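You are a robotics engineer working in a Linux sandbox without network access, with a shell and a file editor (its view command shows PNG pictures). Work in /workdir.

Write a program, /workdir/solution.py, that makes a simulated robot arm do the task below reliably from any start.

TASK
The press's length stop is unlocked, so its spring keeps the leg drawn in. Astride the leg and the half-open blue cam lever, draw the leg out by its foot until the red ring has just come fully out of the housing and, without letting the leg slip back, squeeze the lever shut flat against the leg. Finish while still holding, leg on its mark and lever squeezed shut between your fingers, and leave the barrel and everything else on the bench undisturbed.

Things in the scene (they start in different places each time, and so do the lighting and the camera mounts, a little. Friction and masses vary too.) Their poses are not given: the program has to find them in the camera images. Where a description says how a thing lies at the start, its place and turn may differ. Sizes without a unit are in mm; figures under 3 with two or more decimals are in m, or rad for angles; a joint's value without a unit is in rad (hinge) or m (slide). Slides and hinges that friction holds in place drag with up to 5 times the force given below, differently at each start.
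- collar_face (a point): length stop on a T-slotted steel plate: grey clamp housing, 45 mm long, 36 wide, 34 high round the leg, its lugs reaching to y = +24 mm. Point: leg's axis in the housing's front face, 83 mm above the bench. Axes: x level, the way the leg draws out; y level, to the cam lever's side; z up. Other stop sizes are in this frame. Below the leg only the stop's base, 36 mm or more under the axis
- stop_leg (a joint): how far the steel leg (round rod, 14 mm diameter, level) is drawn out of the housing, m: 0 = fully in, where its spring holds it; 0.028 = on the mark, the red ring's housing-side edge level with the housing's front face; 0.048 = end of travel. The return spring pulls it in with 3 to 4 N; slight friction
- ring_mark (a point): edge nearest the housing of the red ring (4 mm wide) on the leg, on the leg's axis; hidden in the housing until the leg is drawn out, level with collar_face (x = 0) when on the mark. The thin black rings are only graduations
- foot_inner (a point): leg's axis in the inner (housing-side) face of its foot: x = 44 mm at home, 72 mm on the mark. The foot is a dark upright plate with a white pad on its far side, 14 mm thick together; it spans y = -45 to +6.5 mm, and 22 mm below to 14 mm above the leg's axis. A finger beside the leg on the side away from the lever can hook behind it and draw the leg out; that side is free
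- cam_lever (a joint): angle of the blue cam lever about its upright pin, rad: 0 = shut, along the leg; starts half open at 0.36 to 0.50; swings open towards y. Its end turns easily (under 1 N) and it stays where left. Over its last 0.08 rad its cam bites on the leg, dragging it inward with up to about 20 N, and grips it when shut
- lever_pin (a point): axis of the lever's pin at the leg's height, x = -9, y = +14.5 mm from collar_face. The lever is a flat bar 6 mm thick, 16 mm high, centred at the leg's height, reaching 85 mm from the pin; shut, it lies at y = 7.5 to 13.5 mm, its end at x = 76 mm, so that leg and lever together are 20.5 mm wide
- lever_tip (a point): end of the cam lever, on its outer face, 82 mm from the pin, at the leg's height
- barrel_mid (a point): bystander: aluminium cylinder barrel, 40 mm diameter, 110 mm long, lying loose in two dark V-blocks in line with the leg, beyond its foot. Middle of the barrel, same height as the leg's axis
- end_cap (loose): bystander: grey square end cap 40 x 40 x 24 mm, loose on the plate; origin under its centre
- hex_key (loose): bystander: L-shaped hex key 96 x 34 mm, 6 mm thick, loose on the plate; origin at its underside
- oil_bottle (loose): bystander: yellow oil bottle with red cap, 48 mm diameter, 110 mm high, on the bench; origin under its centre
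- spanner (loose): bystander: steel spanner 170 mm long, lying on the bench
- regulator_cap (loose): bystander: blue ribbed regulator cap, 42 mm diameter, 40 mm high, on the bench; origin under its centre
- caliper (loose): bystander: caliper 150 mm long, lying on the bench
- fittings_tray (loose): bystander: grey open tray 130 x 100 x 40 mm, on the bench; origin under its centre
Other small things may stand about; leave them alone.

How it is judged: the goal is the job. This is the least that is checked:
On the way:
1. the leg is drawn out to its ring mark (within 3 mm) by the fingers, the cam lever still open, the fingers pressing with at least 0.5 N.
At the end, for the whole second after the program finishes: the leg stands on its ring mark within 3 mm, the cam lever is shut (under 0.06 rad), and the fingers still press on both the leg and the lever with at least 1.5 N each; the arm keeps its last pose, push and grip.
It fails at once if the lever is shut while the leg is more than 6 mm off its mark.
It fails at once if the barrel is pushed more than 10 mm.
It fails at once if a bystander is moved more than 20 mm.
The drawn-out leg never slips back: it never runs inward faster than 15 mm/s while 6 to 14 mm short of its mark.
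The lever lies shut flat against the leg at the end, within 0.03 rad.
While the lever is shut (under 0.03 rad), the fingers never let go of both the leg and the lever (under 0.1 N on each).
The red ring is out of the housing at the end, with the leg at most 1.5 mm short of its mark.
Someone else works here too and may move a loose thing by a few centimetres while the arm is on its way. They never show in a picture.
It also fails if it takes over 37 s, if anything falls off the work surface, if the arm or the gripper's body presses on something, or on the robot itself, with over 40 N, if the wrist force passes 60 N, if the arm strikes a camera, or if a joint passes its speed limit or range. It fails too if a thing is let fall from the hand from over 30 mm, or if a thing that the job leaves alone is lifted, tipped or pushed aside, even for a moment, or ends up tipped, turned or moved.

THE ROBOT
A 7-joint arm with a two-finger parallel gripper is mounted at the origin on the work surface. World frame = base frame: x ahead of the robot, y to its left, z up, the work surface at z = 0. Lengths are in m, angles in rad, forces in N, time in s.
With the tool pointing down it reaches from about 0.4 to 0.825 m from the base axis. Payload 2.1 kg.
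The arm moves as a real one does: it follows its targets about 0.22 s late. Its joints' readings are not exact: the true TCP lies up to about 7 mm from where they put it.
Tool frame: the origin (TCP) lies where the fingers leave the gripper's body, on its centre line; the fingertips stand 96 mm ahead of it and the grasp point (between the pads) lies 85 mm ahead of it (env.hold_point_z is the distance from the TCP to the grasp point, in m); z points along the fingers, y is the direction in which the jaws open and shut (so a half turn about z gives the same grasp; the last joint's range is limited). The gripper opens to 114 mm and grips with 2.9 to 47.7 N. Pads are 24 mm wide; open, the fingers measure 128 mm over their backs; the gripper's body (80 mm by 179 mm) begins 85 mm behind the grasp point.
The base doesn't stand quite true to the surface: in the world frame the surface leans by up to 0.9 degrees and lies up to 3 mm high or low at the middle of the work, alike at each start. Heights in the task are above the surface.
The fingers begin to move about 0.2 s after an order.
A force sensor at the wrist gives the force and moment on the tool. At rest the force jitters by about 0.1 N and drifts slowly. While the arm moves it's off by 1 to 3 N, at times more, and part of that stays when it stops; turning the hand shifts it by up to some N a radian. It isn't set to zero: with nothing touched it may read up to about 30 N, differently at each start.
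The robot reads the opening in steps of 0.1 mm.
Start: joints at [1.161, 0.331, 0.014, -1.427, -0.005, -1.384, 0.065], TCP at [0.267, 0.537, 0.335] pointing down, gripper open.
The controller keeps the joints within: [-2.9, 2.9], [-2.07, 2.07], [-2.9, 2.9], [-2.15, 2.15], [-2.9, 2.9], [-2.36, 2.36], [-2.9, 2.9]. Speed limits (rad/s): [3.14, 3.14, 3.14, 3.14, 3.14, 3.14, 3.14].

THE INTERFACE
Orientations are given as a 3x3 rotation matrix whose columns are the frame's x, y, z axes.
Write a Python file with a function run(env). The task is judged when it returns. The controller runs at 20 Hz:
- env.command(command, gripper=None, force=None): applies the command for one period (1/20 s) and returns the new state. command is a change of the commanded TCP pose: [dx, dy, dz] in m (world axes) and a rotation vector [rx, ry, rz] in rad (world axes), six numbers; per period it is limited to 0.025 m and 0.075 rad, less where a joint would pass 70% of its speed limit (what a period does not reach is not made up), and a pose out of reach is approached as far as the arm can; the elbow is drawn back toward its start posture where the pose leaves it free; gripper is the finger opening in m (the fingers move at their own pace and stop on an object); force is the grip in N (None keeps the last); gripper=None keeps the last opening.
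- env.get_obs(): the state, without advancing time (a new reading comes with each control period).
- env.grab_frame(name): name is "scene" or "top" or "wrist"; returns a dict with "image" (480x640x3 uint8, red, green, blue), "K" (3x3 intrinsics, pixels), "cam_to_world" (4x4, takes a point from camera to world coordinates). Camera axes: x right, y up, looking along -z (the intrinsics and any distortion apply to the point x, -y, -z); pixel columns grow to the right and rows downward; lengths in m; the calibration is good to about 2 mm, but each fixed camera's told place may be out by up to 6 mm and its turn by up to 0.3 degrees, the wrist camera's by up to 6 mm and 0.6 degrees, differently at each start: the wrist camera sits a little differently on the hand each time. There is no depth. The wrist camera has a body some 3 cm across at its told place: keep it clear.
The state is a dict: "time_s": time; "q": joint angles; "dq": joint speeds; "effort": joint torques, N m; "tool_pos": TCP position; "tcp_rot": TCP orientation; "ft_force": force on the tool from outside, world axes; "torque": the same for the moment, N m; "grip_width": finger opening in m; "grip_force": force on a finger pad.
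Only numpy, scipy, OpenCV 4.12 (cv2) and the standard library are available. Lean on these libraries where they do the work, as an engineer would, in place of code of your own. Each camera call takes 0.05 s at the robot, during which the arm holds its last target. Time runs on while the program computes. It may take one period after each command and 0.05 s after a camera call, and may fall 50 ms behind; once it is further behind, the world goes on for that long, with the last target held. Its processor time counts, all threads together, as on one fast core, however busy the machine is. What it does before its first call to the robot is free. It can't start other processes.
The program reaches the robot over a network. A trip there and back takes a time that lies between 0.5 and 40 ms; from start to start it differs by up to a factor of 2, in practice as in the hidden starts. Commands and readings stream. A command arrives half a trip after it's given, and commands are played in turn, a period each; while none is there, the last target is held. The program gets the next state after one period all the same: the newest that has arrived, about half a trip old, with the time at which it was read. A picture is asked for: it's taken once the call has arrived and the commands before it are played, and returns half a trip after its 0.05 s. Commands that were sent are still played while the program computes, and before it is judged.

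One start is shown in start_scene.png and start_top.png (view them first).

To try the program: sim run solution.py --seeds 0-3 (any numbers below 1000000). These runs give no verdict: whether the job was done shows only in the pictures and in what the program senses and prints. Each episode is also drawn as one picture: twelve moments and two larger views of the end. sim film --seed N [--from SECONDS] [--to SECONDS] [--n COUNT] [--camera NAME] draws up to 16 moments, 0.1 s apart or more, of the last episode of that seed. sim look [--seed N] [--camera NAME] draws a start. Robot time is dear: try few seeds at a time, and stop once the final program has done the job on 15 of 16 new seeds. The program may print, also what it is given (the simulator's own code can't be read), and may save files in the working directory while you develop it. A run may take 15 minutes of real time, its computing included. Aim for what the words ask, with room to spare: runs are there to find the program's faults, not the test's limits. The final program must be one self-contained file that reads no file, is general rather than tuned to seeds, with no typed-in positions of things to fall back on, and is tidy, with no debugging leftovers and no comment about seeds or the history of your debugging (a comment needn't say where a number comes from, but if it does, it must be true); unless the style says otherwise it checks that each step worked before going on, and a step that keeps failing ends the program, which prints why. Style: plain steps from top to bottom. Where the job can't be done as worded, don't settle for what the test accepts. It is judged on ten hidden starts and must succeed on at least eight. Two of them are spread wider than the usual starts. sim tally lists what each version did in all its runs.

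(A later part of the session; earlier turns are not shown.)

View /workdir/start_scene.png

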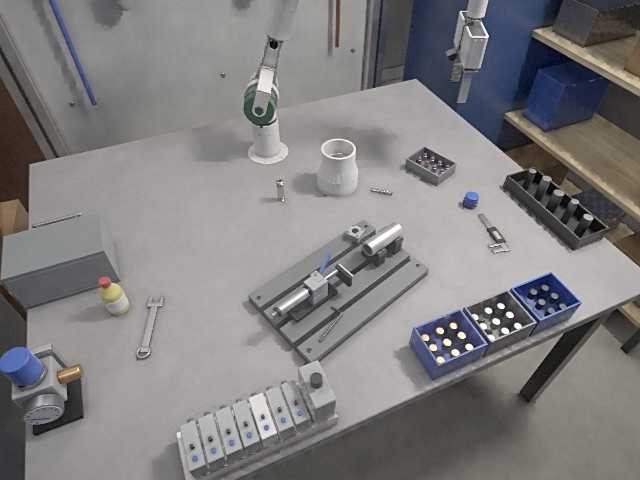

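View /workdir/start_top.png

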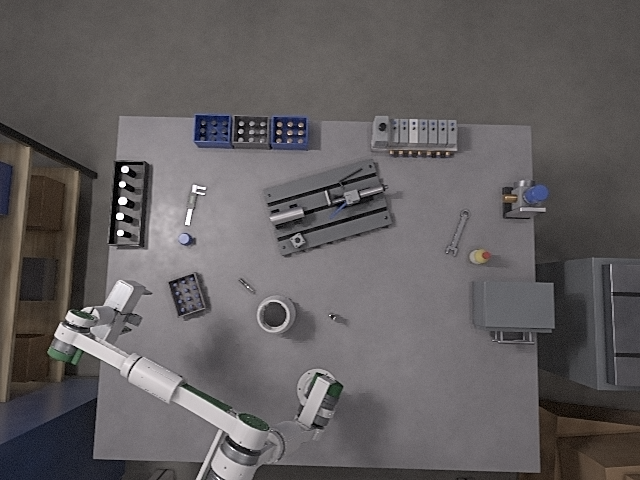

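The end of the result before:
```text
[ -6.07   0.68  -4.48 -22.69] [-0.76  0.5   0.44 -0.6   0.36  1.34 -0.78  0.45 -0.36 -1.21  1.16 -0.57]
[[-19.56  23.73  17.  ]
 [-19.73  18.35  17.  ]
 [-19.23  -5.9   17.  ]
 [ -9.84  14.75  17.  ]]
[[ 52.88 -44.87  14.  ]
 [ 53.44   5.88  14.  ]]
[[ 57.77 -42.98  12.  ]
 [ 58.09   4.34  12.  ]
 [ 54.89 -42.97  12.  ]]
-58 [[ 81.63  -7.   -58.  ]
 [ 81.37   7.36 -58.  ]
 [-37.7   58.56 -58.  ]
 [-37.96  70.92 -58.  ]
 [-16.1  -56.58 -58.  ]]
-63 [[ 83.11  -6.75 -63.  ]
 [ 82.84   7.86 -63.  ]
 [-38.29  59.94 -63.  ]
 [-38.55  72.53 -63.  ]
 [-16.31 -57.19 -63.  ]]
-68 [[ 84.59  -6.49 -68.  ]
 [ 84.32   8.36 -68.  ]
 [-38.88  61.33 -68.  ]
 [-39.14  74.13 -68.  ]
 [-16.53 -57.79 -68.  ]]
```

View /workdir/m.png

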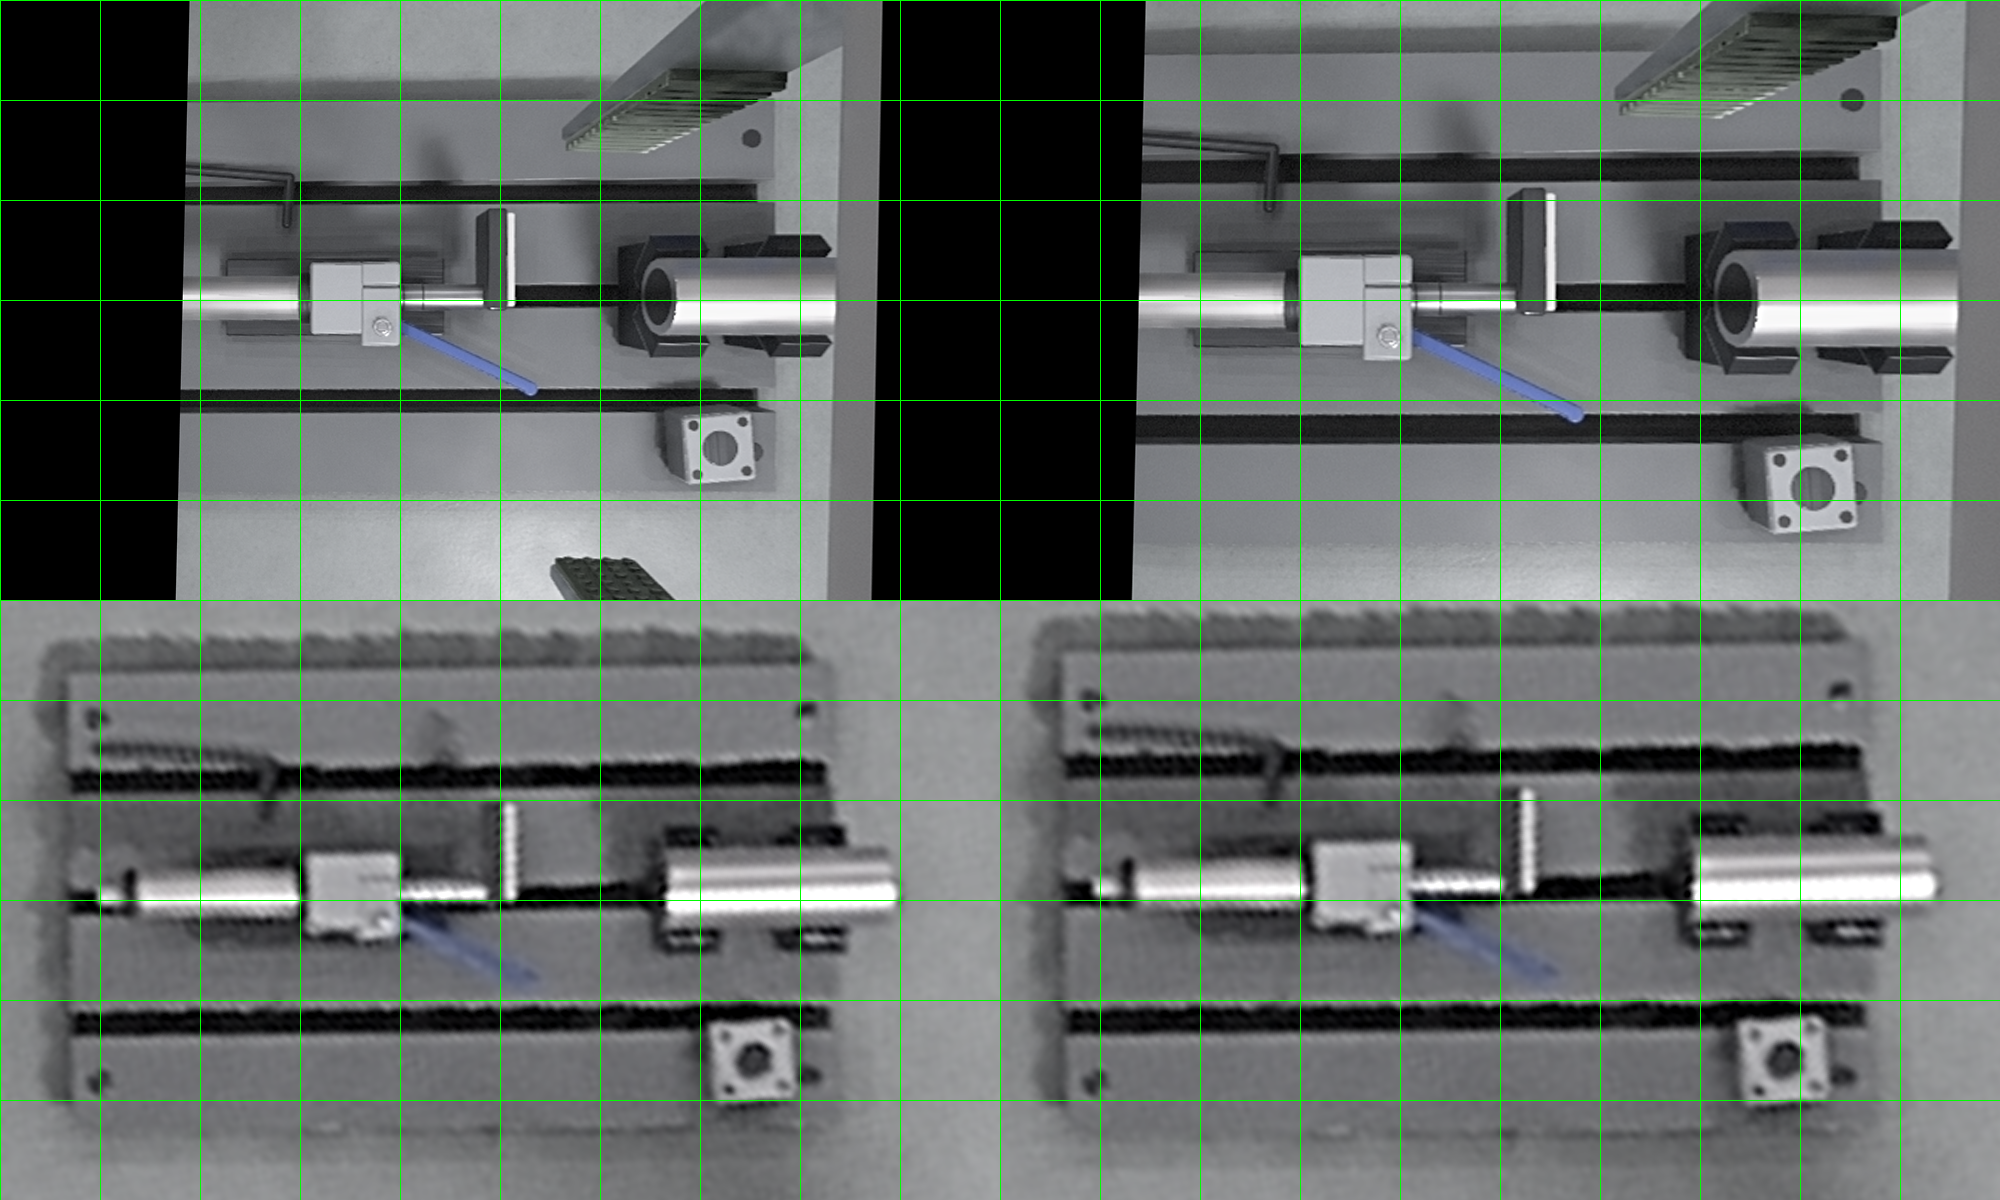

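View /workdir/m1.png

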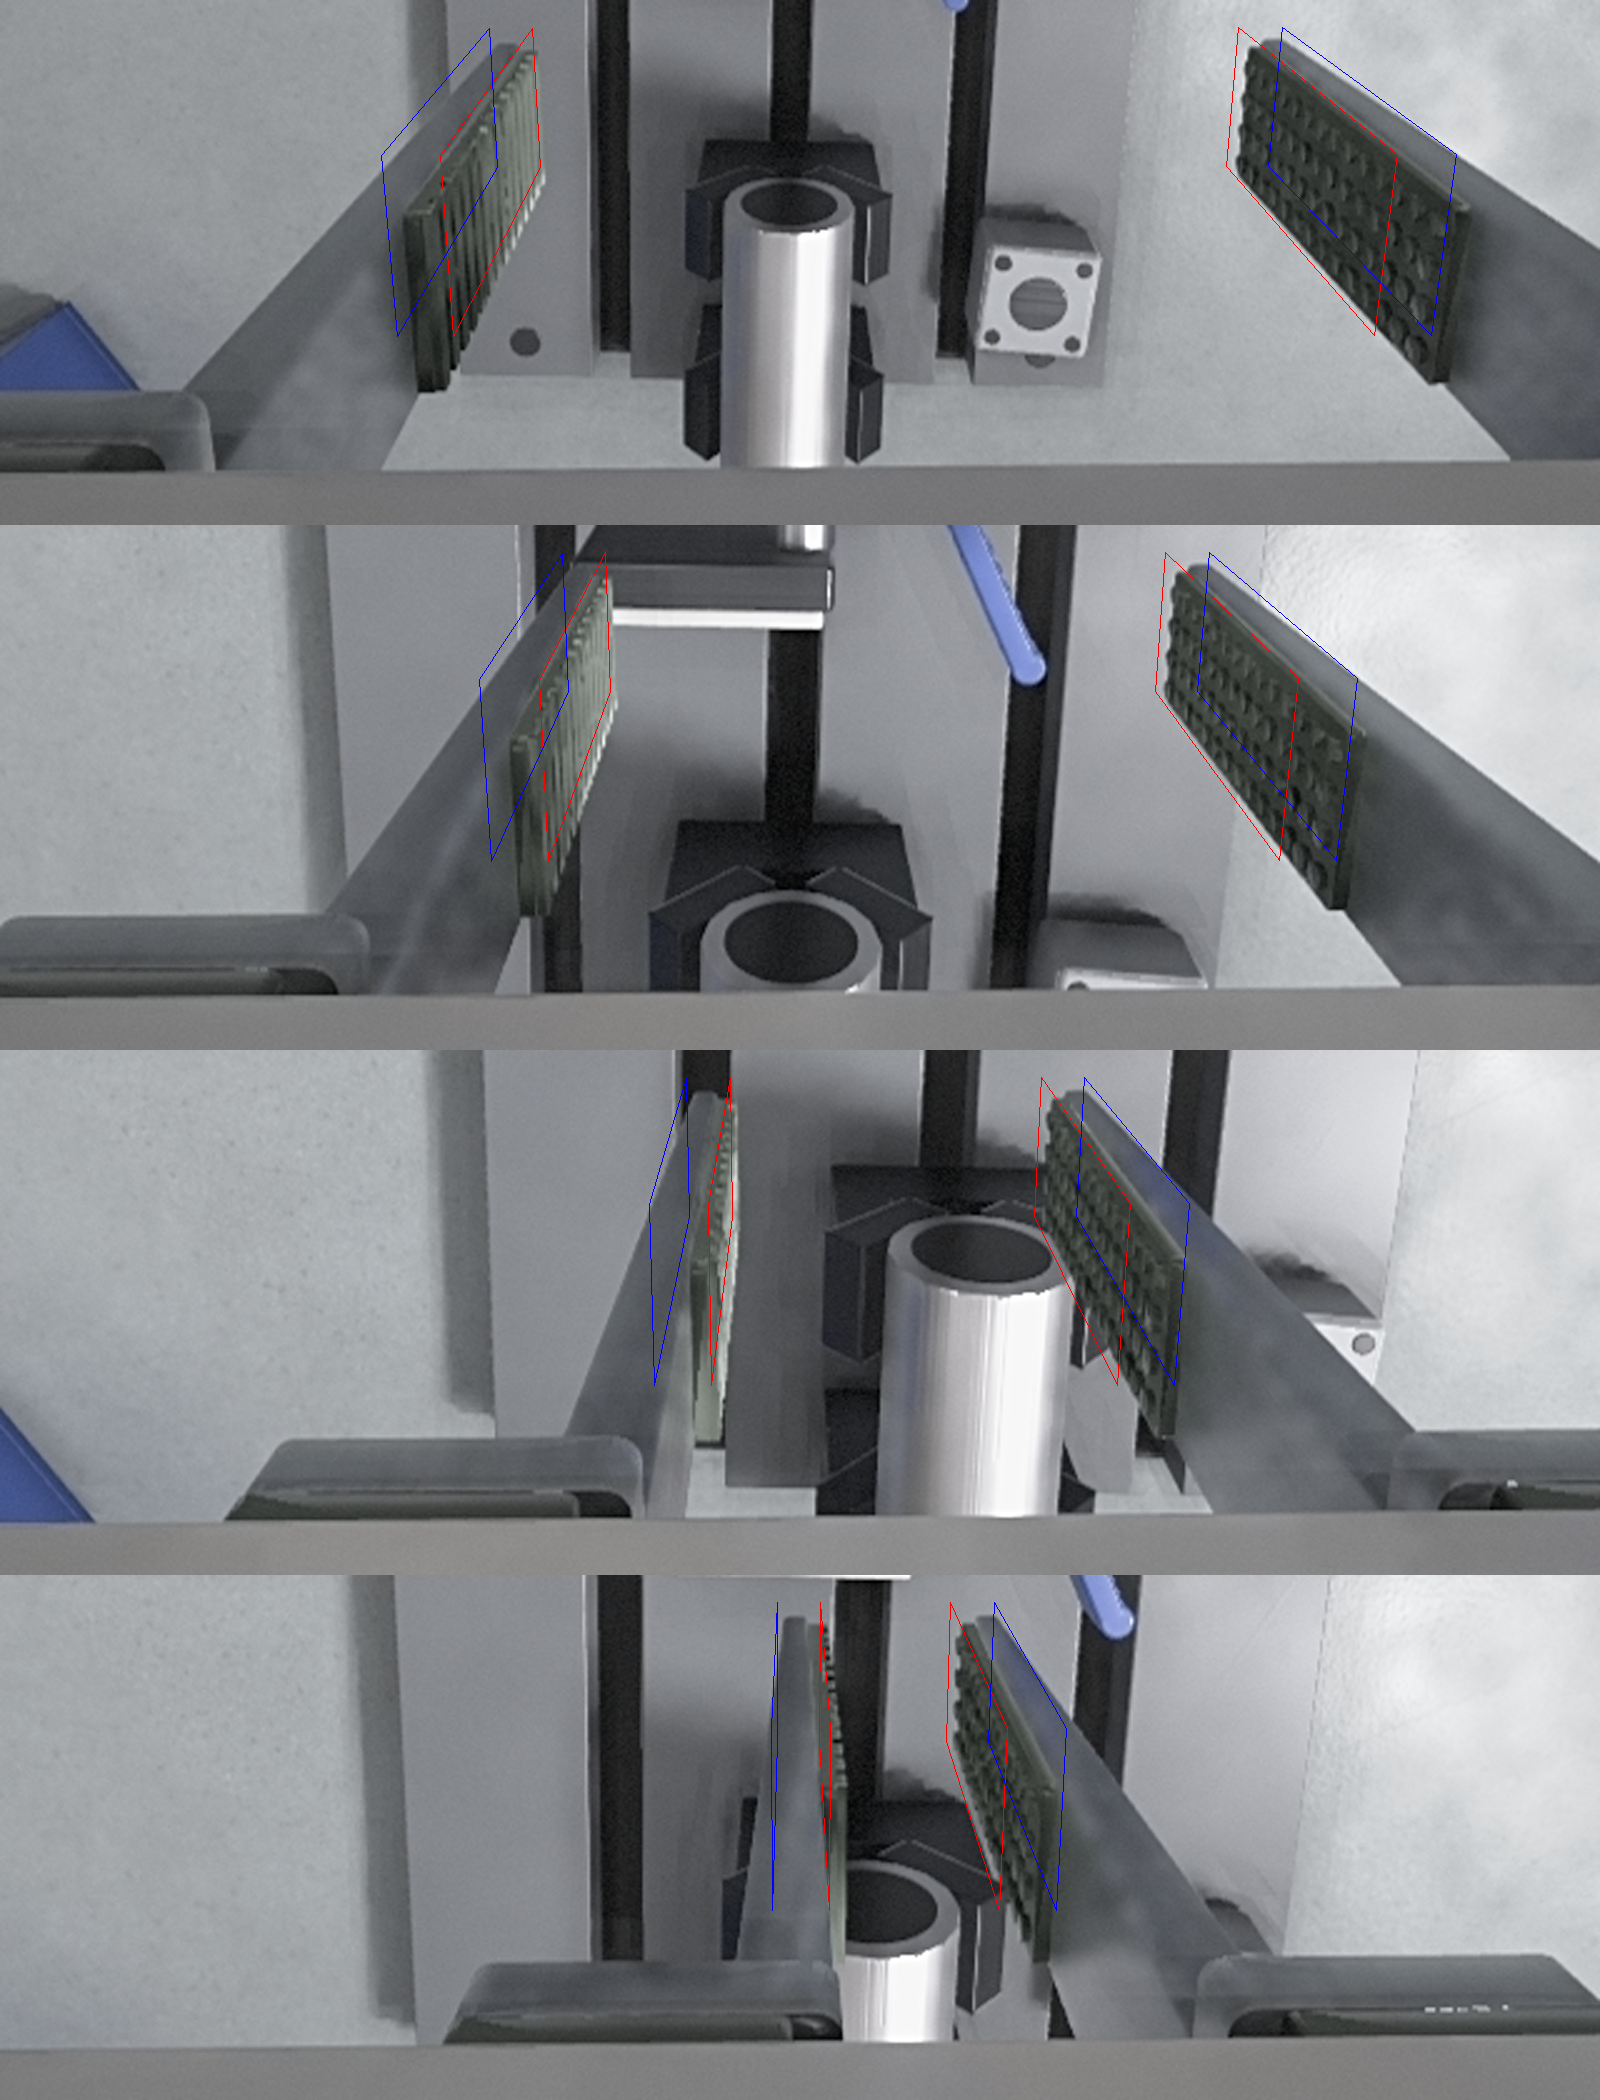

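```bash
cd /workdir; cat > vis.py <<'E'
import cv2
import numpy as np
from scipy.ndimage import map_coordinates
from scipy.optimize import least_squares
from scipy.spatial.transform import Rotation

MM = 1e-3
LEG_HEIGHT = 83 * MM

# Plan of the fixture for the top camera, one layer per height in the stop's frame:
# (z, [(x0, x1, y0, y1, brightness), ...]) in mm. Plate, slots and tube are measured from pictures.
PLAN = [
    (-63, [(-170, 230, -72, -58, -1), (-170, 230, 58, 72, -1), (80, 125, -7, 7, -1)]),
    (12, [(-130, -52, -11, 11, 1), (-45, 0, -18, 18, 1), (0, 44, -5, 5, 0.5),
          (53, 59, -43, 5, 1), (135, 245, -17, 17, 1)]),
]

# Straight edges (from, to) in mm, each with its brighter side on the left as seen from above.
HOUSING_EDGES = [
    ((-45, 16, 17), (-45, -16, 17)), ((-43, -18, 17), (-2, -18, 17)),
    ((0, -16, 17), (0, -9, 17)), ((0, 9, 17), (0, 22, 17)),
    ((-2, 24, 17), (-17, 24, 17)), ((-22, 18, 17), (-43, 18, 17)),
]
FOOT_PAD_EDGES = [((58, -41, 12), (58, 3, 12)), ((54, 3, 14), (54, -41, 14))]


def finger_edges(opening):
    """Outline of both fingers in the tool frame, mm; measured from wrist pictures."""
    w = opening / MM / 2
    one = [((12, w + 6.5, 92), (12, w + 13, 20)),
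           ((-12, w, 92), (-12, w, 38)),
           ((-10, w, 96), (10, w, 96)),
           ((12, w + 1, 96), (12, w + 5, 96))]
    return np.concatenate([one, np.multiply(one, (1, -1, 1))])


def pose(position, yaw=0.0):
    T = np.eye(4)
    T[:3, :3] = Rotation.from_euler("z", yaw).as_matrix()
    T[:3, 3] = position
    return T


def apply(T, points):
    return np.asarray(points) @ T[:3, :3].T + T[:3, 3]


def project(frame, to_camera, points):
    """Pixels (column, row) of points that to_camera takes into the camera's frame."""
    h = (apply(to_camera, points) * (1, -1, -1)) @ frame["K"].T
    return h[..., :2] / h[..., 2:]


def sample(image, pixels):
    return map_coordinates(image, [pixels[..., 1], pixels[..., 0]], order=1, mode="nearest")


def grey(frame):
    return cv2.cvtColor(frame["image"], cv2.COLOR_RGB2GRAY).astype(np.float32)


def find_fixture(frame):
    """Rough pose of the stop from the top camera, and how well the plan matched (0 to 1)."""
    cell, half = 4 * MM, 62
    xs, ys = np.arange(0.05, 1.10, cell), np.arange(-0.70, 0.70, cell)
    gx, gy = np.meshgrid(xs, ys)
    to_camera = np.linalg.inv(frame["cam_to_world"])
    layers = []
    for z, boxes in PLAN:
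        plane = np.stack([gx, gy, np.full_like(gx, LEG_HEIGHT + z * MM)], axis=-1)
        view = sample(grey(frame), project(frame, to_camera, plane))
        view = np.tanh((view - cv2.GaussianBlur(view, (0, 0), 6)) / 30)
        tx, ty = np.meshgrid(*[np.arange(-half, half + 1) * cell / MM] * 2)
        plan = sum(b * ((tx >= x0) & (tx <= x1) & (ty >= y0) & (ty <= y1)) for x0, x1, y0, y1, b in boxes)
        plan = cv2.GaussianBlur(plan.astype(np.float32), (0, 0), 0.8)
        plan -= cv2.GaussianBlur(plan, (0, 0), 6)
        layers.append((view, plan))
    best = (-1.0, None)
    for degrees in range(0, 360, 4):
        turn = cv2.getRotationMatrix2D((half, half), -degrees, 1)
        score = np.mean([cv2.matchTemplate(view, cv2.warpAffine(plan, turn, plan.shape), cv2.TM_CCORR_NORMED)
                         for view, plan in layers], axis=0)
        _, peak, _, (i, j) = cv2.minMaxLoc(score)
        if peak > best[0]:
            best = (peak, pose((xs[i + half], ys[j + half], LEG_HEIGHT), np.radians(degrees)))
    return best[1], best[0]


def fit_edges(frame, to_camera, edges, search, signed=True, dbg=None):
    """Correct a model's pose (model to camera) so that its edges lie on edges in the picture.

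    search holds the half-range in the model's x, y, z and turn about z; where it is 0 the pose is kept.
    Returns the corrected pose and the share of the outline that was found."""
    starts, ends = np.transpose(edges, (1, 0, 2)) * MM
    counts = np.maximum(3, np.linalg.norm(ends - starts, axis=1) / (2 * MM)).astype(int)
    points = np.concatenate([np.linspace(a, b, n) for a, b, n in zip(starts, ends, counts)])
    along = np.repeat(project(frame, to_camera, ends) - project(frame, to_camera, starts), counts, axis=0)
    normals = along[:, ::-1] * (1, -1) / np.linalg.norm(along, axis=1, keepdims=True)
    free = np.flatnonzero(search)

    def corrected(values):
        v = np.zeros(4)
        v[free] = values
        return to_camera @ pose(v[:3], v[3])

    def pixels(values):
        return project(frame, corrected(values), points)

    def contrast(at, blur):
        smooth = cv2.GaussianBlur(grey(frame), (0, 0), blur)
        step = sample(smooth, at + normals * blur) - sample(smooth, at - normals * blur)
        return step if signed else np.abs(step)

    # Coarse: try a grid of corrections, about 3 pixels apart.
    rest = pixels(np.zeros(len(free)))
    slopes = np.array([(pixels(d) - rest) / 1e-4 for d in np.eye(len(free)) * 1e-4])
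    steps = np.ceil(np.array(search)[free] * np.linalg.norm(slopes, axis=2).mean(axis=1) / 3).astype(int)
    axes = [np.linspace(-search[k], search[k], 2 * n + 1) for k, n in zip(free, steps)]
    grid = np.stack(np.meshgrid(*axes), axis=-1).reshape(-1, len(free))
    values = grid[np.tanh(contrast(rest + np.tensordot(grid, slopes, 1), 2.0) / 20).sum(axis=1).argmax()]

    # Fine: find each point's edge along its normal, and solve for the pose.
    for reach in (4.0, 2.5, 2.0):
        offsets = np.arange(-reach, reach + 0.05, 0.1)
        here = pixels(values)
        strength = contrast(here + offsets[:, None, None] * normals, 0.8)
        peak = strength.argmax(axis=0)
        seen = (strength.max(axis=0) > 5) & (peak > 0) & (peak < len(offsets) - 1)
        found = here + offsets[peak, None] * normals
        fit = least_squares(lambda v: ((pixels(v) - found) * normals).sum(axis=1) * seen, values,
                            loss="soft_l1", f_scale=0.5, x_scale=MM)
        values = fit.x
    if dbg is not None: dbg.update(found=found,seen=seen,res=fit.fun,idx=np.repeat(np.arange(len(counts)),counts),pix=pixels(values),n=len(grid),v=values)
    return corrected(values), np.mean(seen & (np.abs(fit.fun) < 1.5))
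E
cat > t.py <<'E'
from vis import *
import pickle,glob,time
cv2.setNumThreads(1)
np.set_printoptions(precision=2,suppress=True,linewidth=200)
ims=[]
for p in sorted(glob.glob('d/e1*')):
    O,yaw,l=pickle.load(open(p,'rb'))
    t=time.time();S,sc=find_fixture(l[0][1]);print(p,S[:3,3]*1e3,np.arctan2(S[1,0],S[0,0]),sc,time.time()-t)
    for k,(o,f) in enumerate(l[2:]):
        C=np.linalg.inv(f['cam_to_world']);T=np.eye(4);T[:3,:3]=o['tcp_rot'];T[:3,3]=o['tool_pos']
        d={};t=time.time();A,q=fit_edges(f,C@S,HOUSING_EDGES+FOOT_PAD_EDGES,(.02,.02,.012,.06),dbg=d)
        W=f['cam_to_world']@A
        pe=lambda d:np.array([np.median(d['res'][(d['idx']==i)&d['seen']]) if ((d['idx']==i)&d['seen']).any() else np.nan for i in range(d['idx'].max()+1)])
        print(' S',W[:3,3]*1e3,'%.3f q%.2f t%.2f'%(np.arctan2(W[1,0],W[0,0]),q,time.time()-t),d['n'],pe(d))
        e={};t=time.time();B,q=fit_edges(f,C@T,finger_edges(o['grip_width']),(.008,.008,.008,0),False,dbg=e)
        print('      F',e['v']*1e3,'q%.2f t%.2f'%(q,time.time()-t),pe(e))
        im=cv2.resize(f['image'][...,::-1],None,fx=2,fy=2,interpolation=cv2.INTER_CUBIC)
        for z in(d,e):
            for a,b,s in zip(z['pix'],z['found'],z['seen']):
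                cv2.circle(im,tuple(np.int32(a*2+1)),1,(0,0,255),-1)
                if s: cv2.circle(im,tuple(np.int32(b*2+1)),1,(0,255,0),-1)
        if k in(0,3): ims.append(im[:,250:1250])
cv2.imwrite('m.png',np.vstack([np.hstack(ims[:2]),np.hstack(ims[4:6])]))
E
python3 t.py
```

View /workdir/m.png

```text
d/e1_4868.pkl [482.  20.  83.] 0.9773843811168246 0.380029559135437 0.2699301242828369
 S [481.92  25.59  78.62] 1.008 q0.99 t0.10 7245 [ 0.04 -0.22 -0.31 -0.59 -0.28 -0.27  0.09 -0.09]
      F [-6.42  6.61 11.24] q0.57 t0.04 [ 0.39 -0.24 -0.11 -1.84 -0.03 -1.1  -0.18   nan]
 S [480.85  25.59  79.47] 1.007 q0.96 t0.27 24025 [ 0.04 -0.4  -0.4  -0.88 -0.42 -0.3   0.3  -0.  ]
      F [-2.75  1.13 -1.76] q0.55 t0.08 [ 0.22 -1.45  0.1  -0.19  0.3   0.18  0.22 -1.21]
 S [479.23  28.24  69.38] 1.007 q0.77 t0.61 56595 [  nan -0.16 -0.11 -0.76  0.36 -0.38 -0.   -0.06]
      F [-3.2   1.34 -2.06] q0.58 t0.05 [-0.04 -0.63 -0.81 -0.83 -0.1  -0.02 -0.24 -0.07]
 S [481.13  25.56  79.34] 1.003 q0.99 t0.17 25575 [-0.2   0.44 -0.23 -1.01  0.25  0.22 -0.09 -0.04]
      F [-6.2   2.56  7.66] q0.59 t0.04 [-0.03  0.47 -0.28  0.58  0.55 -0.44  0.31 -0.58]
d/e1_6130.pkl [614.   8.  83.] 1.3264502315156905 0.3164752721786499 0.23003935813903809
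 S [603.59  13.38  74.9 ] 1.297 q0.94 t0.06 6615 [-0.   -0.31 -0.52 -0.46 -0.31 -0.35  0.12 -0.27]
      F [-2.63  0.8  -0.22] q0.43 t0.04 [-0.35 -0.16 -0.7   1.07 -0.38  1.02 -0.1   0.98]
 S [603.9   13.05  76.13] 1.293 q0.94 t0.15 24025 [ 0.06 -0.42 -0.43 -0.76 -0.42 -0.46  0.01 -0.36]
      F [-3.98  0.83 -0.05] q0.33 t0.05 [ 0.9  -1.55 -0.25  0.35 -0.04  0.55  0.02  1.15]
 S [602.8   14.16  73.19] 1.302 q0.75 t0.41 53361 [  nan -0.1   0.13 -0.29  0.07 -0.82 -0.1  -0.22]
      F [-4.2   0.84 -4.19] q0.51 t0.07 [ 0.4  -0.87 -0.02   nan  0.32  0.21  0.02   nan]
 S [604.39  13.2   76.88] 1.287 q0.92 t0.17 24025 [-0.29  0.99 -0.37 -0.69  0.54  0.35 -0.21 -0.2 ]
      F [-3.2   0.92  1.3 ] q0.55 t0.07 [ 1.1  -0.37 -0.17  0.18  0.41  0.27  0.73  0.32]
d/e1_6224.pkl [622. -36.  83.] 2.0245819323134224 0.37655186653137207 0.26572084426879883
 S [632.65 -39.9   75.23] 2.040 q1.00 t0.07 6615 [ 0.01 -0.5  -0.91 -1.16 -0.6  -0.4   0.1  -0.15]
      F [-1.8  -4.78 -1.8 ] q0.50 t0.05 [-0.09 -0.6   0.34  0.11 -0.61  0.46  0.74 -0.51]
 S [632.42 -39.97  75.53] 2.037 q0.80 t0.17 24025 [-0.28 -0.23 -1.54 -1.92 -0.45 -0.13  0.13 -0.1 ]
      F [-2.58 -4.85 -1.96] q0.45 t0.04 [-0.32  0.12  0.45   nan -0.6   0.62  1.21  0.05]
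 S [630.44 -40.13  67.62] 2.036 q0.65 t0.27 38115 [  nan -0.24 -2.35   nan  0.69 -0.5  -0.34 -0.43]
      F [-2.3  -4.57 -0.64] q0.56 t0.05 [-0.12 -0.26 -0.21 -0.3  -0.51  0.26  0.1   0.4 ]
 S [632.57 -40.21  76.57] 2.037 q0.93 t0.16 24025 [ 0.29 -0.42 -0.54 -1.1  -0.43 -0.42 -0.   -0.3 ]
      F [-2.37 -4.4  -0.58] q0.49 t0.07 [ 0.59 -1.58 -0.17 -0.34  0.52  0.12 -0.1   0.44]
```

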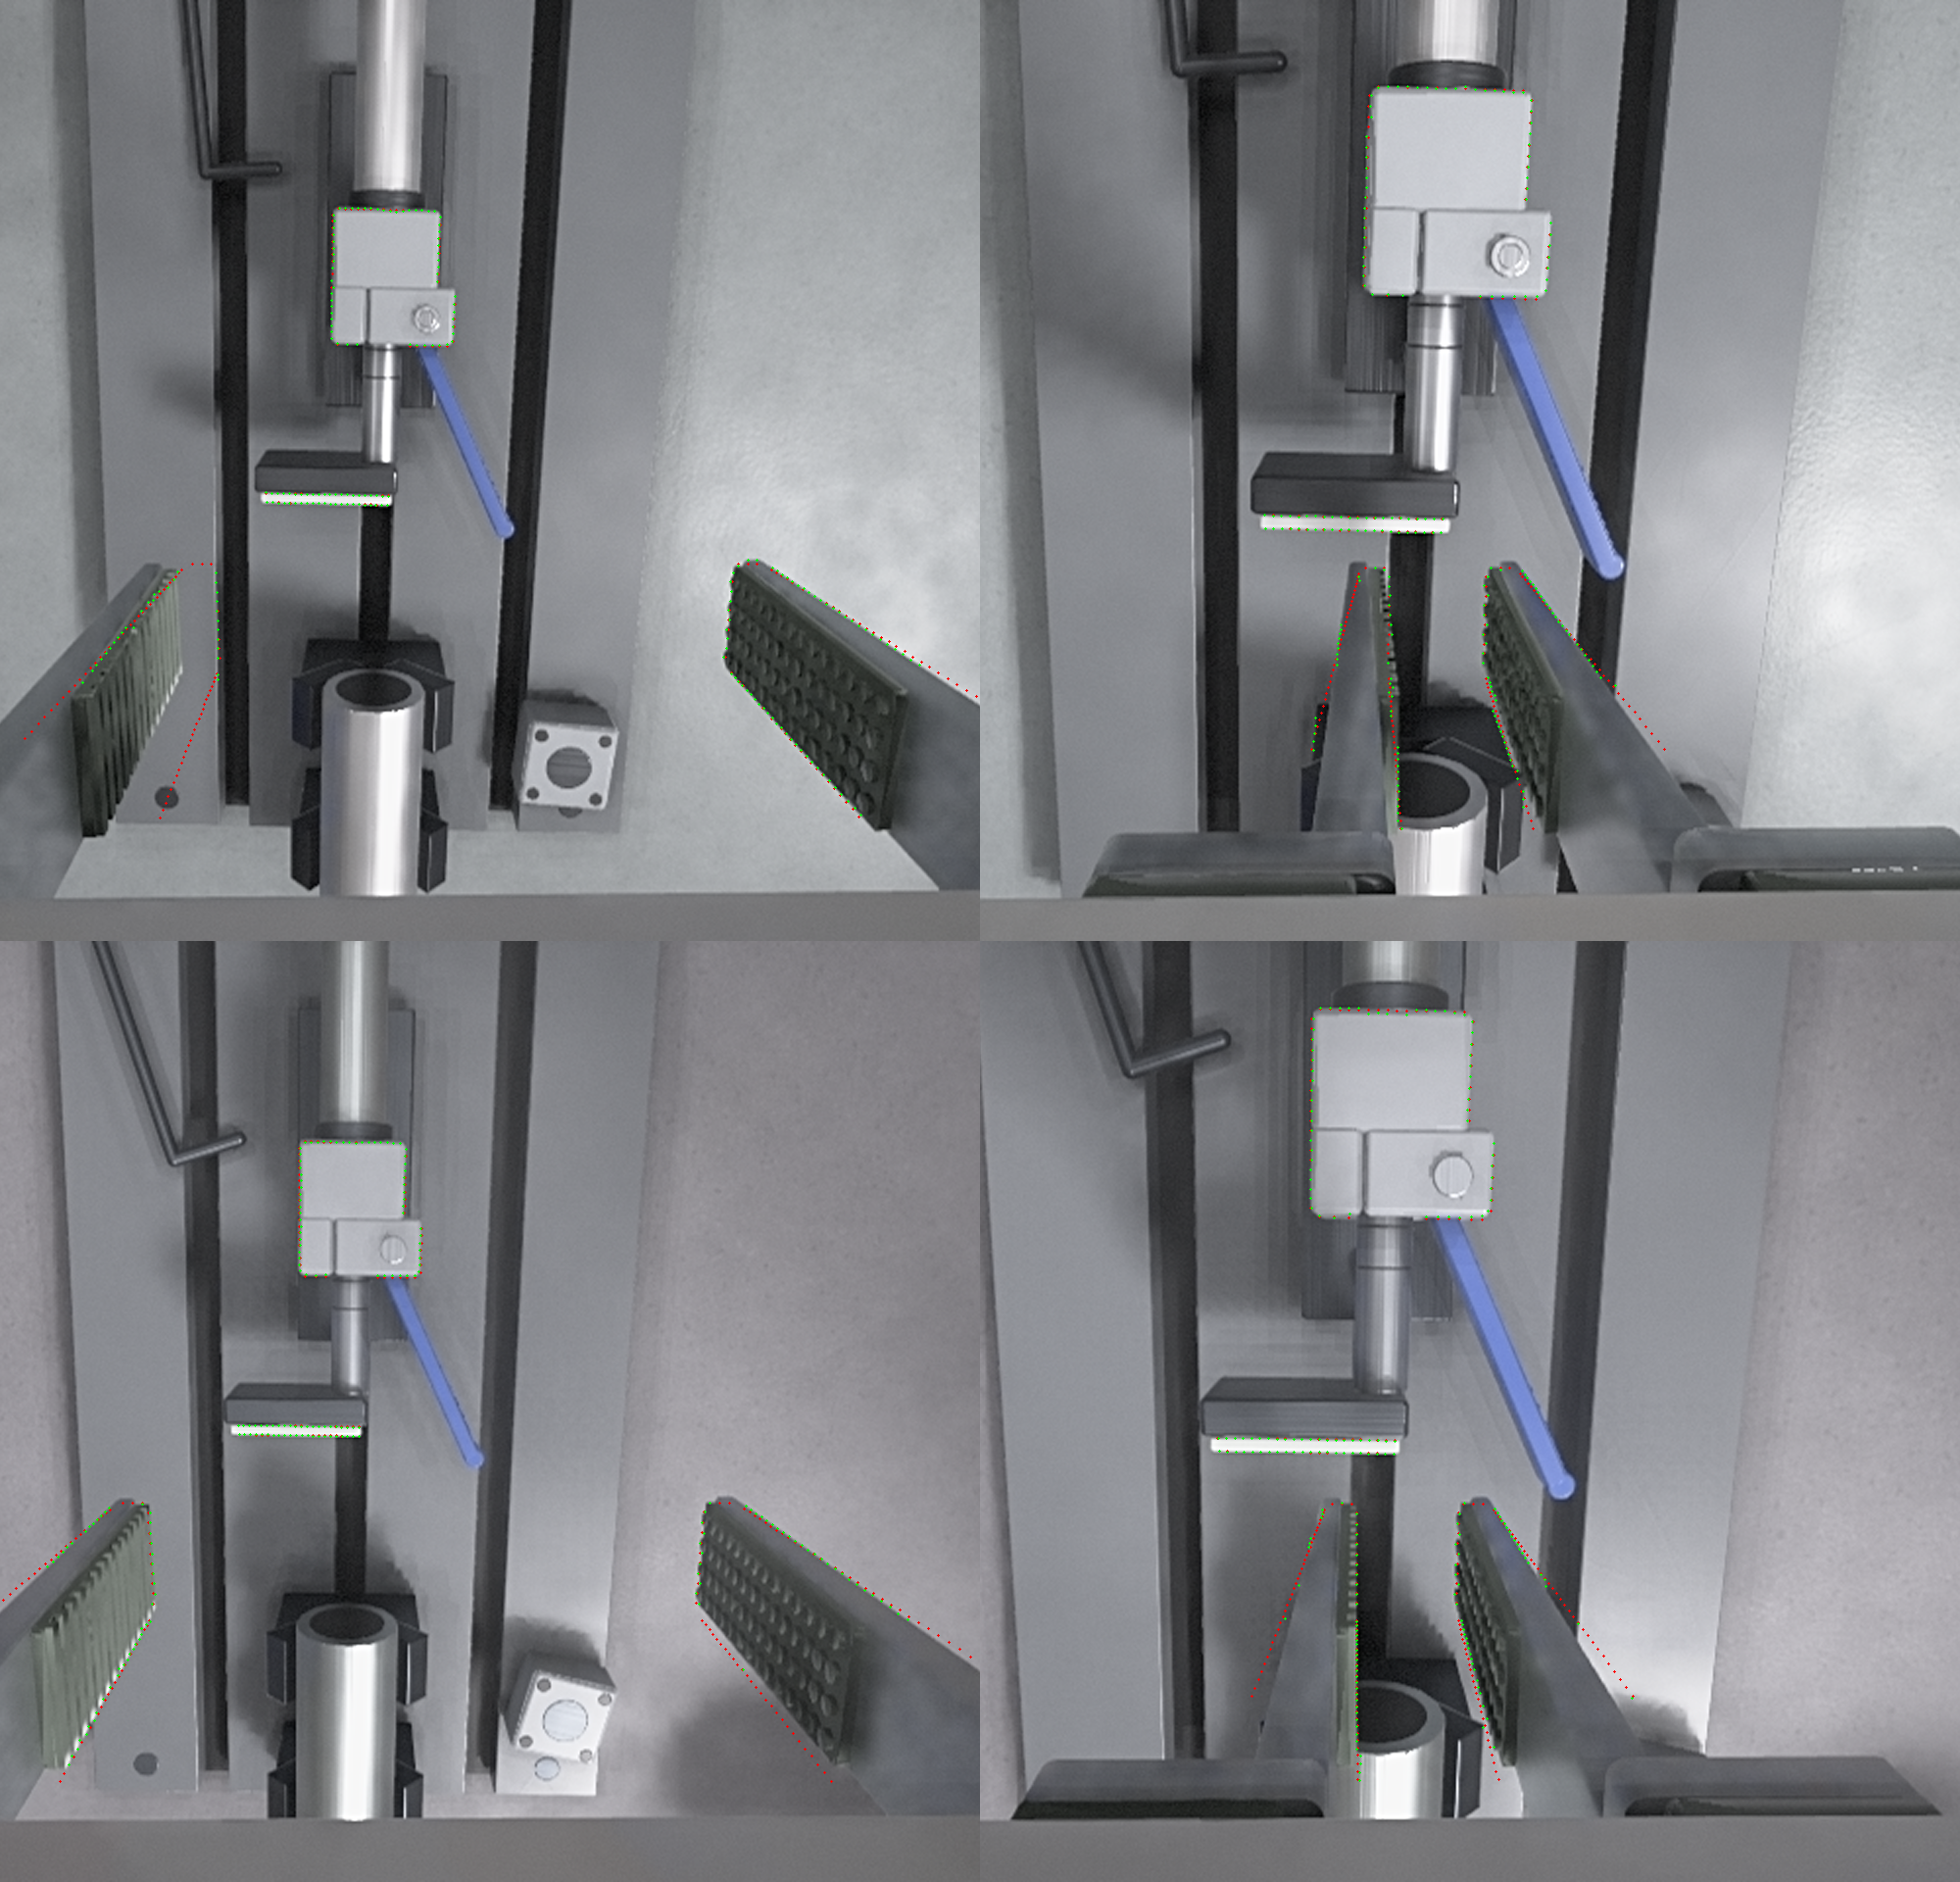

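```bash
cd /workdir; cat > g2.py <<'E'
from vis import *
import pickle,glob
np.set_printoptions(precision=2,suppress=True,linewidth=200)
O,yaw,l=pickle.load(open('d/e1_4868.pkl','rb'))
o,f=l[2];T=np.eye(4);T[:3,:3]=o['tcp_rot'];T[:3,3]=o['tool_pos'];C=np.linalg.inv(f['cam_to_world'])@T
W={1:113.54/2,3:25.02,4:10.48}
pts={'tipout':[(1,-1,500,45),(1,1,1281,41),(4,-1,785,42),(4,1,993,41),(3,-1,695,43),(3,1,1083,41)],
'padtipnear':[(1,-1,538,52),(1,1,1247,50),(4,-1,828,52),(4,1,958,50),(3,1,1049,50)],
'padtipfar':[(1,-1,544,183),(1,1,1237,175),(4,1,953,175),(3,1,1043,175)],
'padtopfar':[(1,-1,449,388),(1,1,1430,381),(4,1,1033,385),(3,1,1160,385)],
'padtopnear':[(1,-1,438,211),(1,1,1453,210),(4,1,1040,216),(3,1,1172,213)],
'sil':[(1,-1,183,390),(4,-1,735,388),(4,1,1280,380),(3,-1,566,385),(3,1,1415,380)]}
for k,v in pts.items():
    v=np.array(v,float);uv=(v[:,2:]+.5)/2.5-.5+[0,270];w=np.array([W[i] for i in v[:,0]])
    r=least_squares(lambda p:(project(f,C,np.c_[w*0+p[0],v[:,1]*(w+p[1])+p[3],w*0+p[2]]*MM)-uv).ravel(),[0,0,80,0]);print(k,r.x,abs(r.fun).max())
R=[]
for p in sorted(glob.glob('d/e1*')):
    O,yaw,l=pickle.load(open(p,'rb'));r=[]
    for k in(2,3,4):
        im=l[k][1]['image'][240:].astype(np.float32);g=(im[...,1]-(im[...,0]+im[...,2])/2)/(im.mean(2)+30)
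        r.append(np.clip(80+g*1500,0,255))
    R.append(np.hstack(r))
cv2.imwrite('m.png',np.vstack(R).astype(np.uint8))
E
python3 g2.py
```

View /workdir/m.png

```text
tipout [ 9.47  6.32 96.24  0.76] 0.9738381739928741
padtipnear [ 8.72 -0.07 94.11  1.13] 0.44061901462526976
padtipfar [-12.51  -0.25  92.97   1.06] 2.2324722304219904
padtopfar [-13.37   0.52  37.96   2.22] 1.3210845430343738
padtopnear [ 8.61  0.2  37.66  2.25] 1.406425729560567
sil [ 8.45 12.14  5.86  2.51] 7.067255908577522
```

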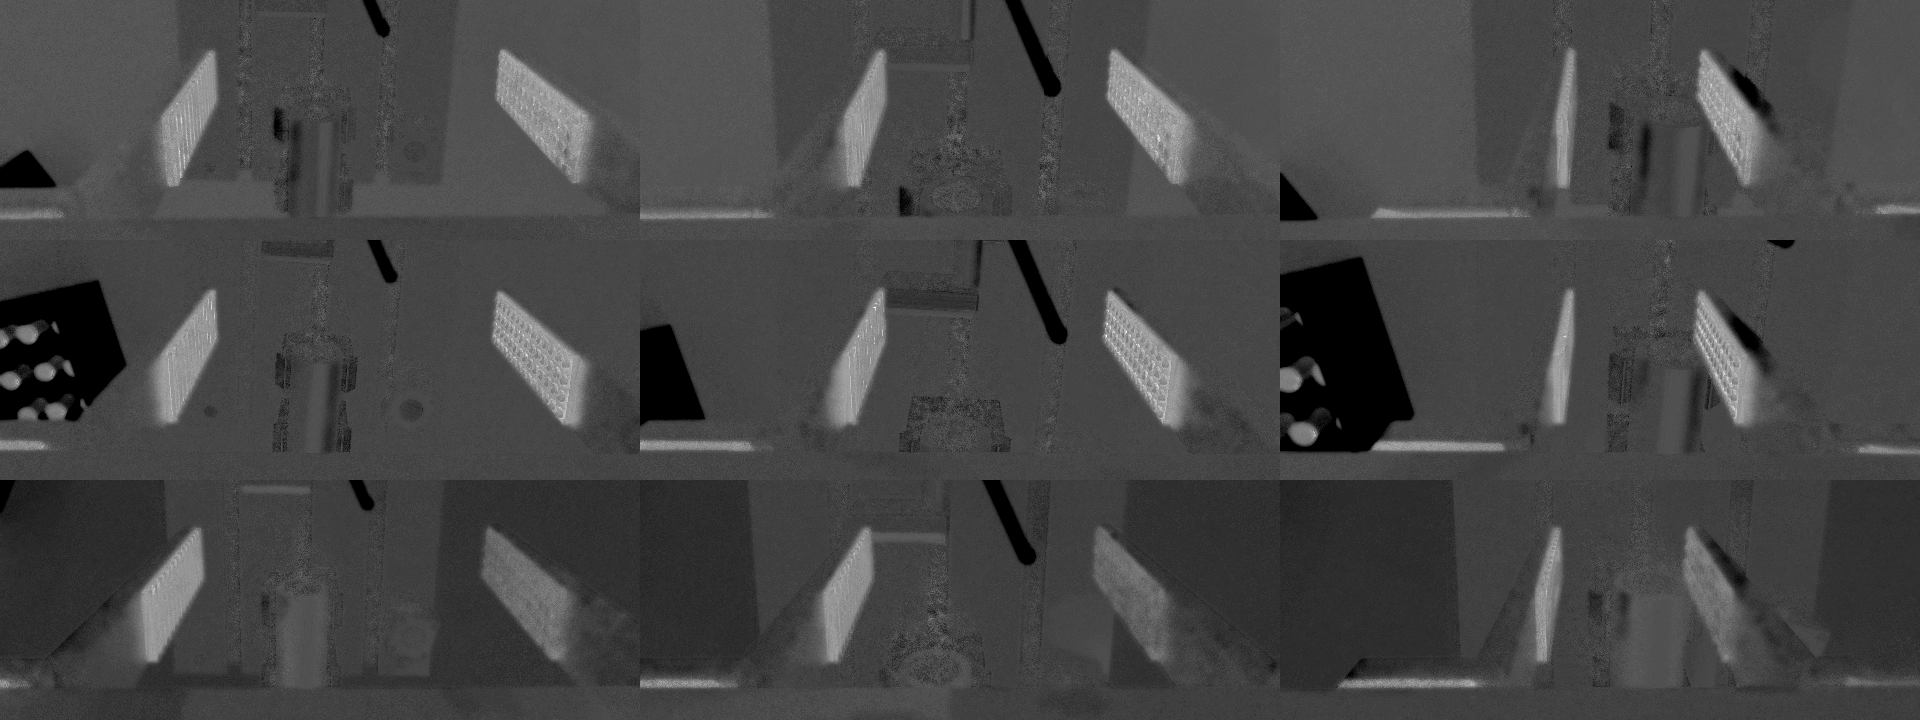

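```bash
cd /workdir; python3 - <<'E'
s=open('vis.py').read()
a=s.index('HOUSING_EDGES = [');b=s.index('def pose(')
s=s[:a]+'''HOUSING_FRONT_EDGES = [
    ((-34, -17.8, 17), (-2, -17.8, 17)), ((-0.3, -16, 17), (-0.3, -9, 17)), ((-0.3, 9, 17), (-0.3, 22, 17)),
    ((-2, 23.8, 17), (-17, 23.8, 17)), ((-22, 17.8, 17), (-34, 17.8, 17)),
]
STOP_EDGES = HOUSING_FRONT_EDGES + [
    ((-44.8, 16, 17), (-44.8, -16, 17)),                              # back of the housing
    ((58, -41, 12), (58, 3, 12)), ((54, 3, 14), (54, -41, 14)),       # the foot's white pad, leg at home
]


def pad_edges(opening):
    """Outline of both green finger pads in the tool frame, mm; measured from wrist pictures."""
    w = opening / MM / 2
    one = np.array([((10, w, 94.5), (-10, w, 94.5)),
                    ((-11, w, 93), (-11, w, 42)),
                    ((11, w + 2.5, 50), (11, w + 2.5, 93))])
    return np.concatenate([one, one[:, ::-1] * (1, -1, 1)])


'''+s[b:]
s=s.replace('''def find_fixture''','''def tint(frame, channel):
    """How far one colour channel stands above the other two, whatever the brightness."""
    image = frame["image"].astype(np.float32)
    mean = image.mean(axis=2)
    return 1500 * (image[..., channel] - mean) / (mean + 30)


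def find_fixture''')
s=s.replace("def fit_edges(frame, to_camera, edges, search, signed=True, dbg=None)","def fit_edges(frame, image, to_camera, edges, search, dbg=None)")
s=s.replace("GaussianBlur(grey(frame), (0, 0), blur)","GaussianBlur(image, (0, 0), blur)")
s=s.replace('''        step = sample(smooth, at + normals * blur) - sample(smooth, at - normals * blur)
        return step if signed else np.abs(step)''','''        return sample(smooth, at + normals * blur) - sample(smooth, at - normals * blur)''')
open('vis.py','w').write(s)
t=open('t.py').read()
t=t.replace("f,C@S,HOUSING_EDGES+FOOT_PAD_EDGES","f,grey(f),C@S,STOP_EDGES").replace("f,C@T,finger_edges(o['grip_width']),(.008,.008,.008,0),False","f,tint(f,1),C@T,pad_edges(o['grip_width']),(.009,.009,.009,0)")
open('t.py','w').write(t)
E
python3 t.py
```

```text
d/e1_4868.pkl [482.  20.  83.] 0.9773843811168246 0.380029559135437 0.27242183685302734
 S [481.92  25.46  79.46] 1.005 q0.99 t0.09 6615 [ 0.04  0.3  -0.15  0.02 -0.13  0.11 -0.   -0.  ]
      F [-1.78  1.36 -1.14] q0.81 t0.05 [ 0.27 -1.13 -0.79 -0.34 -0.66 -0.7 ]
 S [480.86  25.42  80.13] 1.004 q0.96 t0.24 24025 [-0.07  0.41 -0.17  0.01 -0.02  0.02  0.2   0.08]
      F [-1.88  1.29 -1.09] q0.86 t0.05 [ 0.09 -1.35 -0.64 -0.67 -0.75 -0.73]
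 S [479.66  27.21  73.92] 1.007 q0.74 t0.50 56595 [-0.62 -1.56 -2.52 -0.19 -0.48   nan -0.02 -0.2 ]
      F [-0.47  1.02 -1.88] q0.68 t0.09 [ 0.14 -0.43 -0.78 -0.79 -0.33 -0.1 ]
 S [481.22  25.42  79.84] 1.002 q1.00 t0.17 25575 [ 0.64  0.59 -0.21  0.78  0.76 -0.19 -0.14  0.03]
      F [-3.18  2.24  4.58] q0.54 t0.11 [ 0.06 -0.24 -0.18  0.15 -0.    2.41]
d/e1_6130.pkl [614.   8.  83.] 1.3264502315156905 0.3164752721786499 0.267714262008667
 S [603.78  13.21  76.42] 1.290 q0.97 t0.08 6615 [-0.1   0.1  -0.2  -0.12 -0.2  -0.03 -0.06 -0.17]
      F [-2.8   0.03 -0.95] q0.77 t0.04 [ 0.12 -0.6  -0.96  1.22 -0.42 -0.48]
 S [604.03  12.87  76.97] 1.287 q0.95 t0.15 24025 [-0.14  0.39 -0.22 -0.02 -0.27  0.07 -0.21 -0.26]
      F [-2.86  0.14 -0.93] q0.83 t0.05 [-0.2  -0.87 -0.74  1.72 -0.24 -0.27]
 S [603.37  14.09  74.67] 1.290 q0.78 t0.26 38115 [ 0.08 -1.27  0.19  0.31 -0.14   nan -0.34 -0.36]
      F [-2.78  0.2   0.32] q0.80 t0.04 [-0.32 -0.8  -0.31  0.65  0.15  0.48]
 S [604.46  13.14  77.26] 1.285 q0.88 t0.16 24025 [ 1.38  0.52 -0.11  0.92  0.63 -0.04 -0.28 -0.11]
      F [-4.76  1.45  5.68] q0.67 t0.05 [ 0.03 -0.21 -0.19 -0.28 -0.16   nan]
d/e1_6224.pkl [622. -36.  83.] 2.0245819323134224 0.37655186653137207 0.25649404525756836
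 S [632.78 -40.01  76.11] 2.039 q1.00 t0.05 6615 [-0.29 -0.31 -0.6  -0.31 -0.16 -0.04  0.04 -0.09]
      F [-0.75 -4.33 -1.01] q0.96 t0.04 [ 0.23 -0.6  -0.7  -0.05 -0.8  -0.3 ]
 S [632.53 -40.22  76.36] 2.039 q0.88 t0.16 24025 [ 0.08 -0.54 -0.81 -0.12  0.31 -0.65  0.02 -0.09]
      F [-0.63 -4.46 -0.59] q0.85 t0.05 [-0.07 -1.24 -1.06  0.26 -0.38 -0.27]
 S [631.35 -40.32  72.23] 2.038 q0.70 t0.30 38115 [-0.31  1.17 -1.27  0.18 -0.34   nan -0.37 -0.54]
      F [-0.74 -4.58 -1.57] q0.72 t0.05 [-0.   -0.62 -0.27  0.5   0.99  0.63]
 S [632.74 -40.27  77.46] 2.034 q0.94 t0.15 24025 [-0.19 -0.06 -0.21 -0.06 -0.2   0.12 -0.1  -0.21]
      F [-2.74 -3.73  4.24] q0.82 t0.06 [-0.01 -0.27 -0.2  -0.27  0.08  0.63]
```

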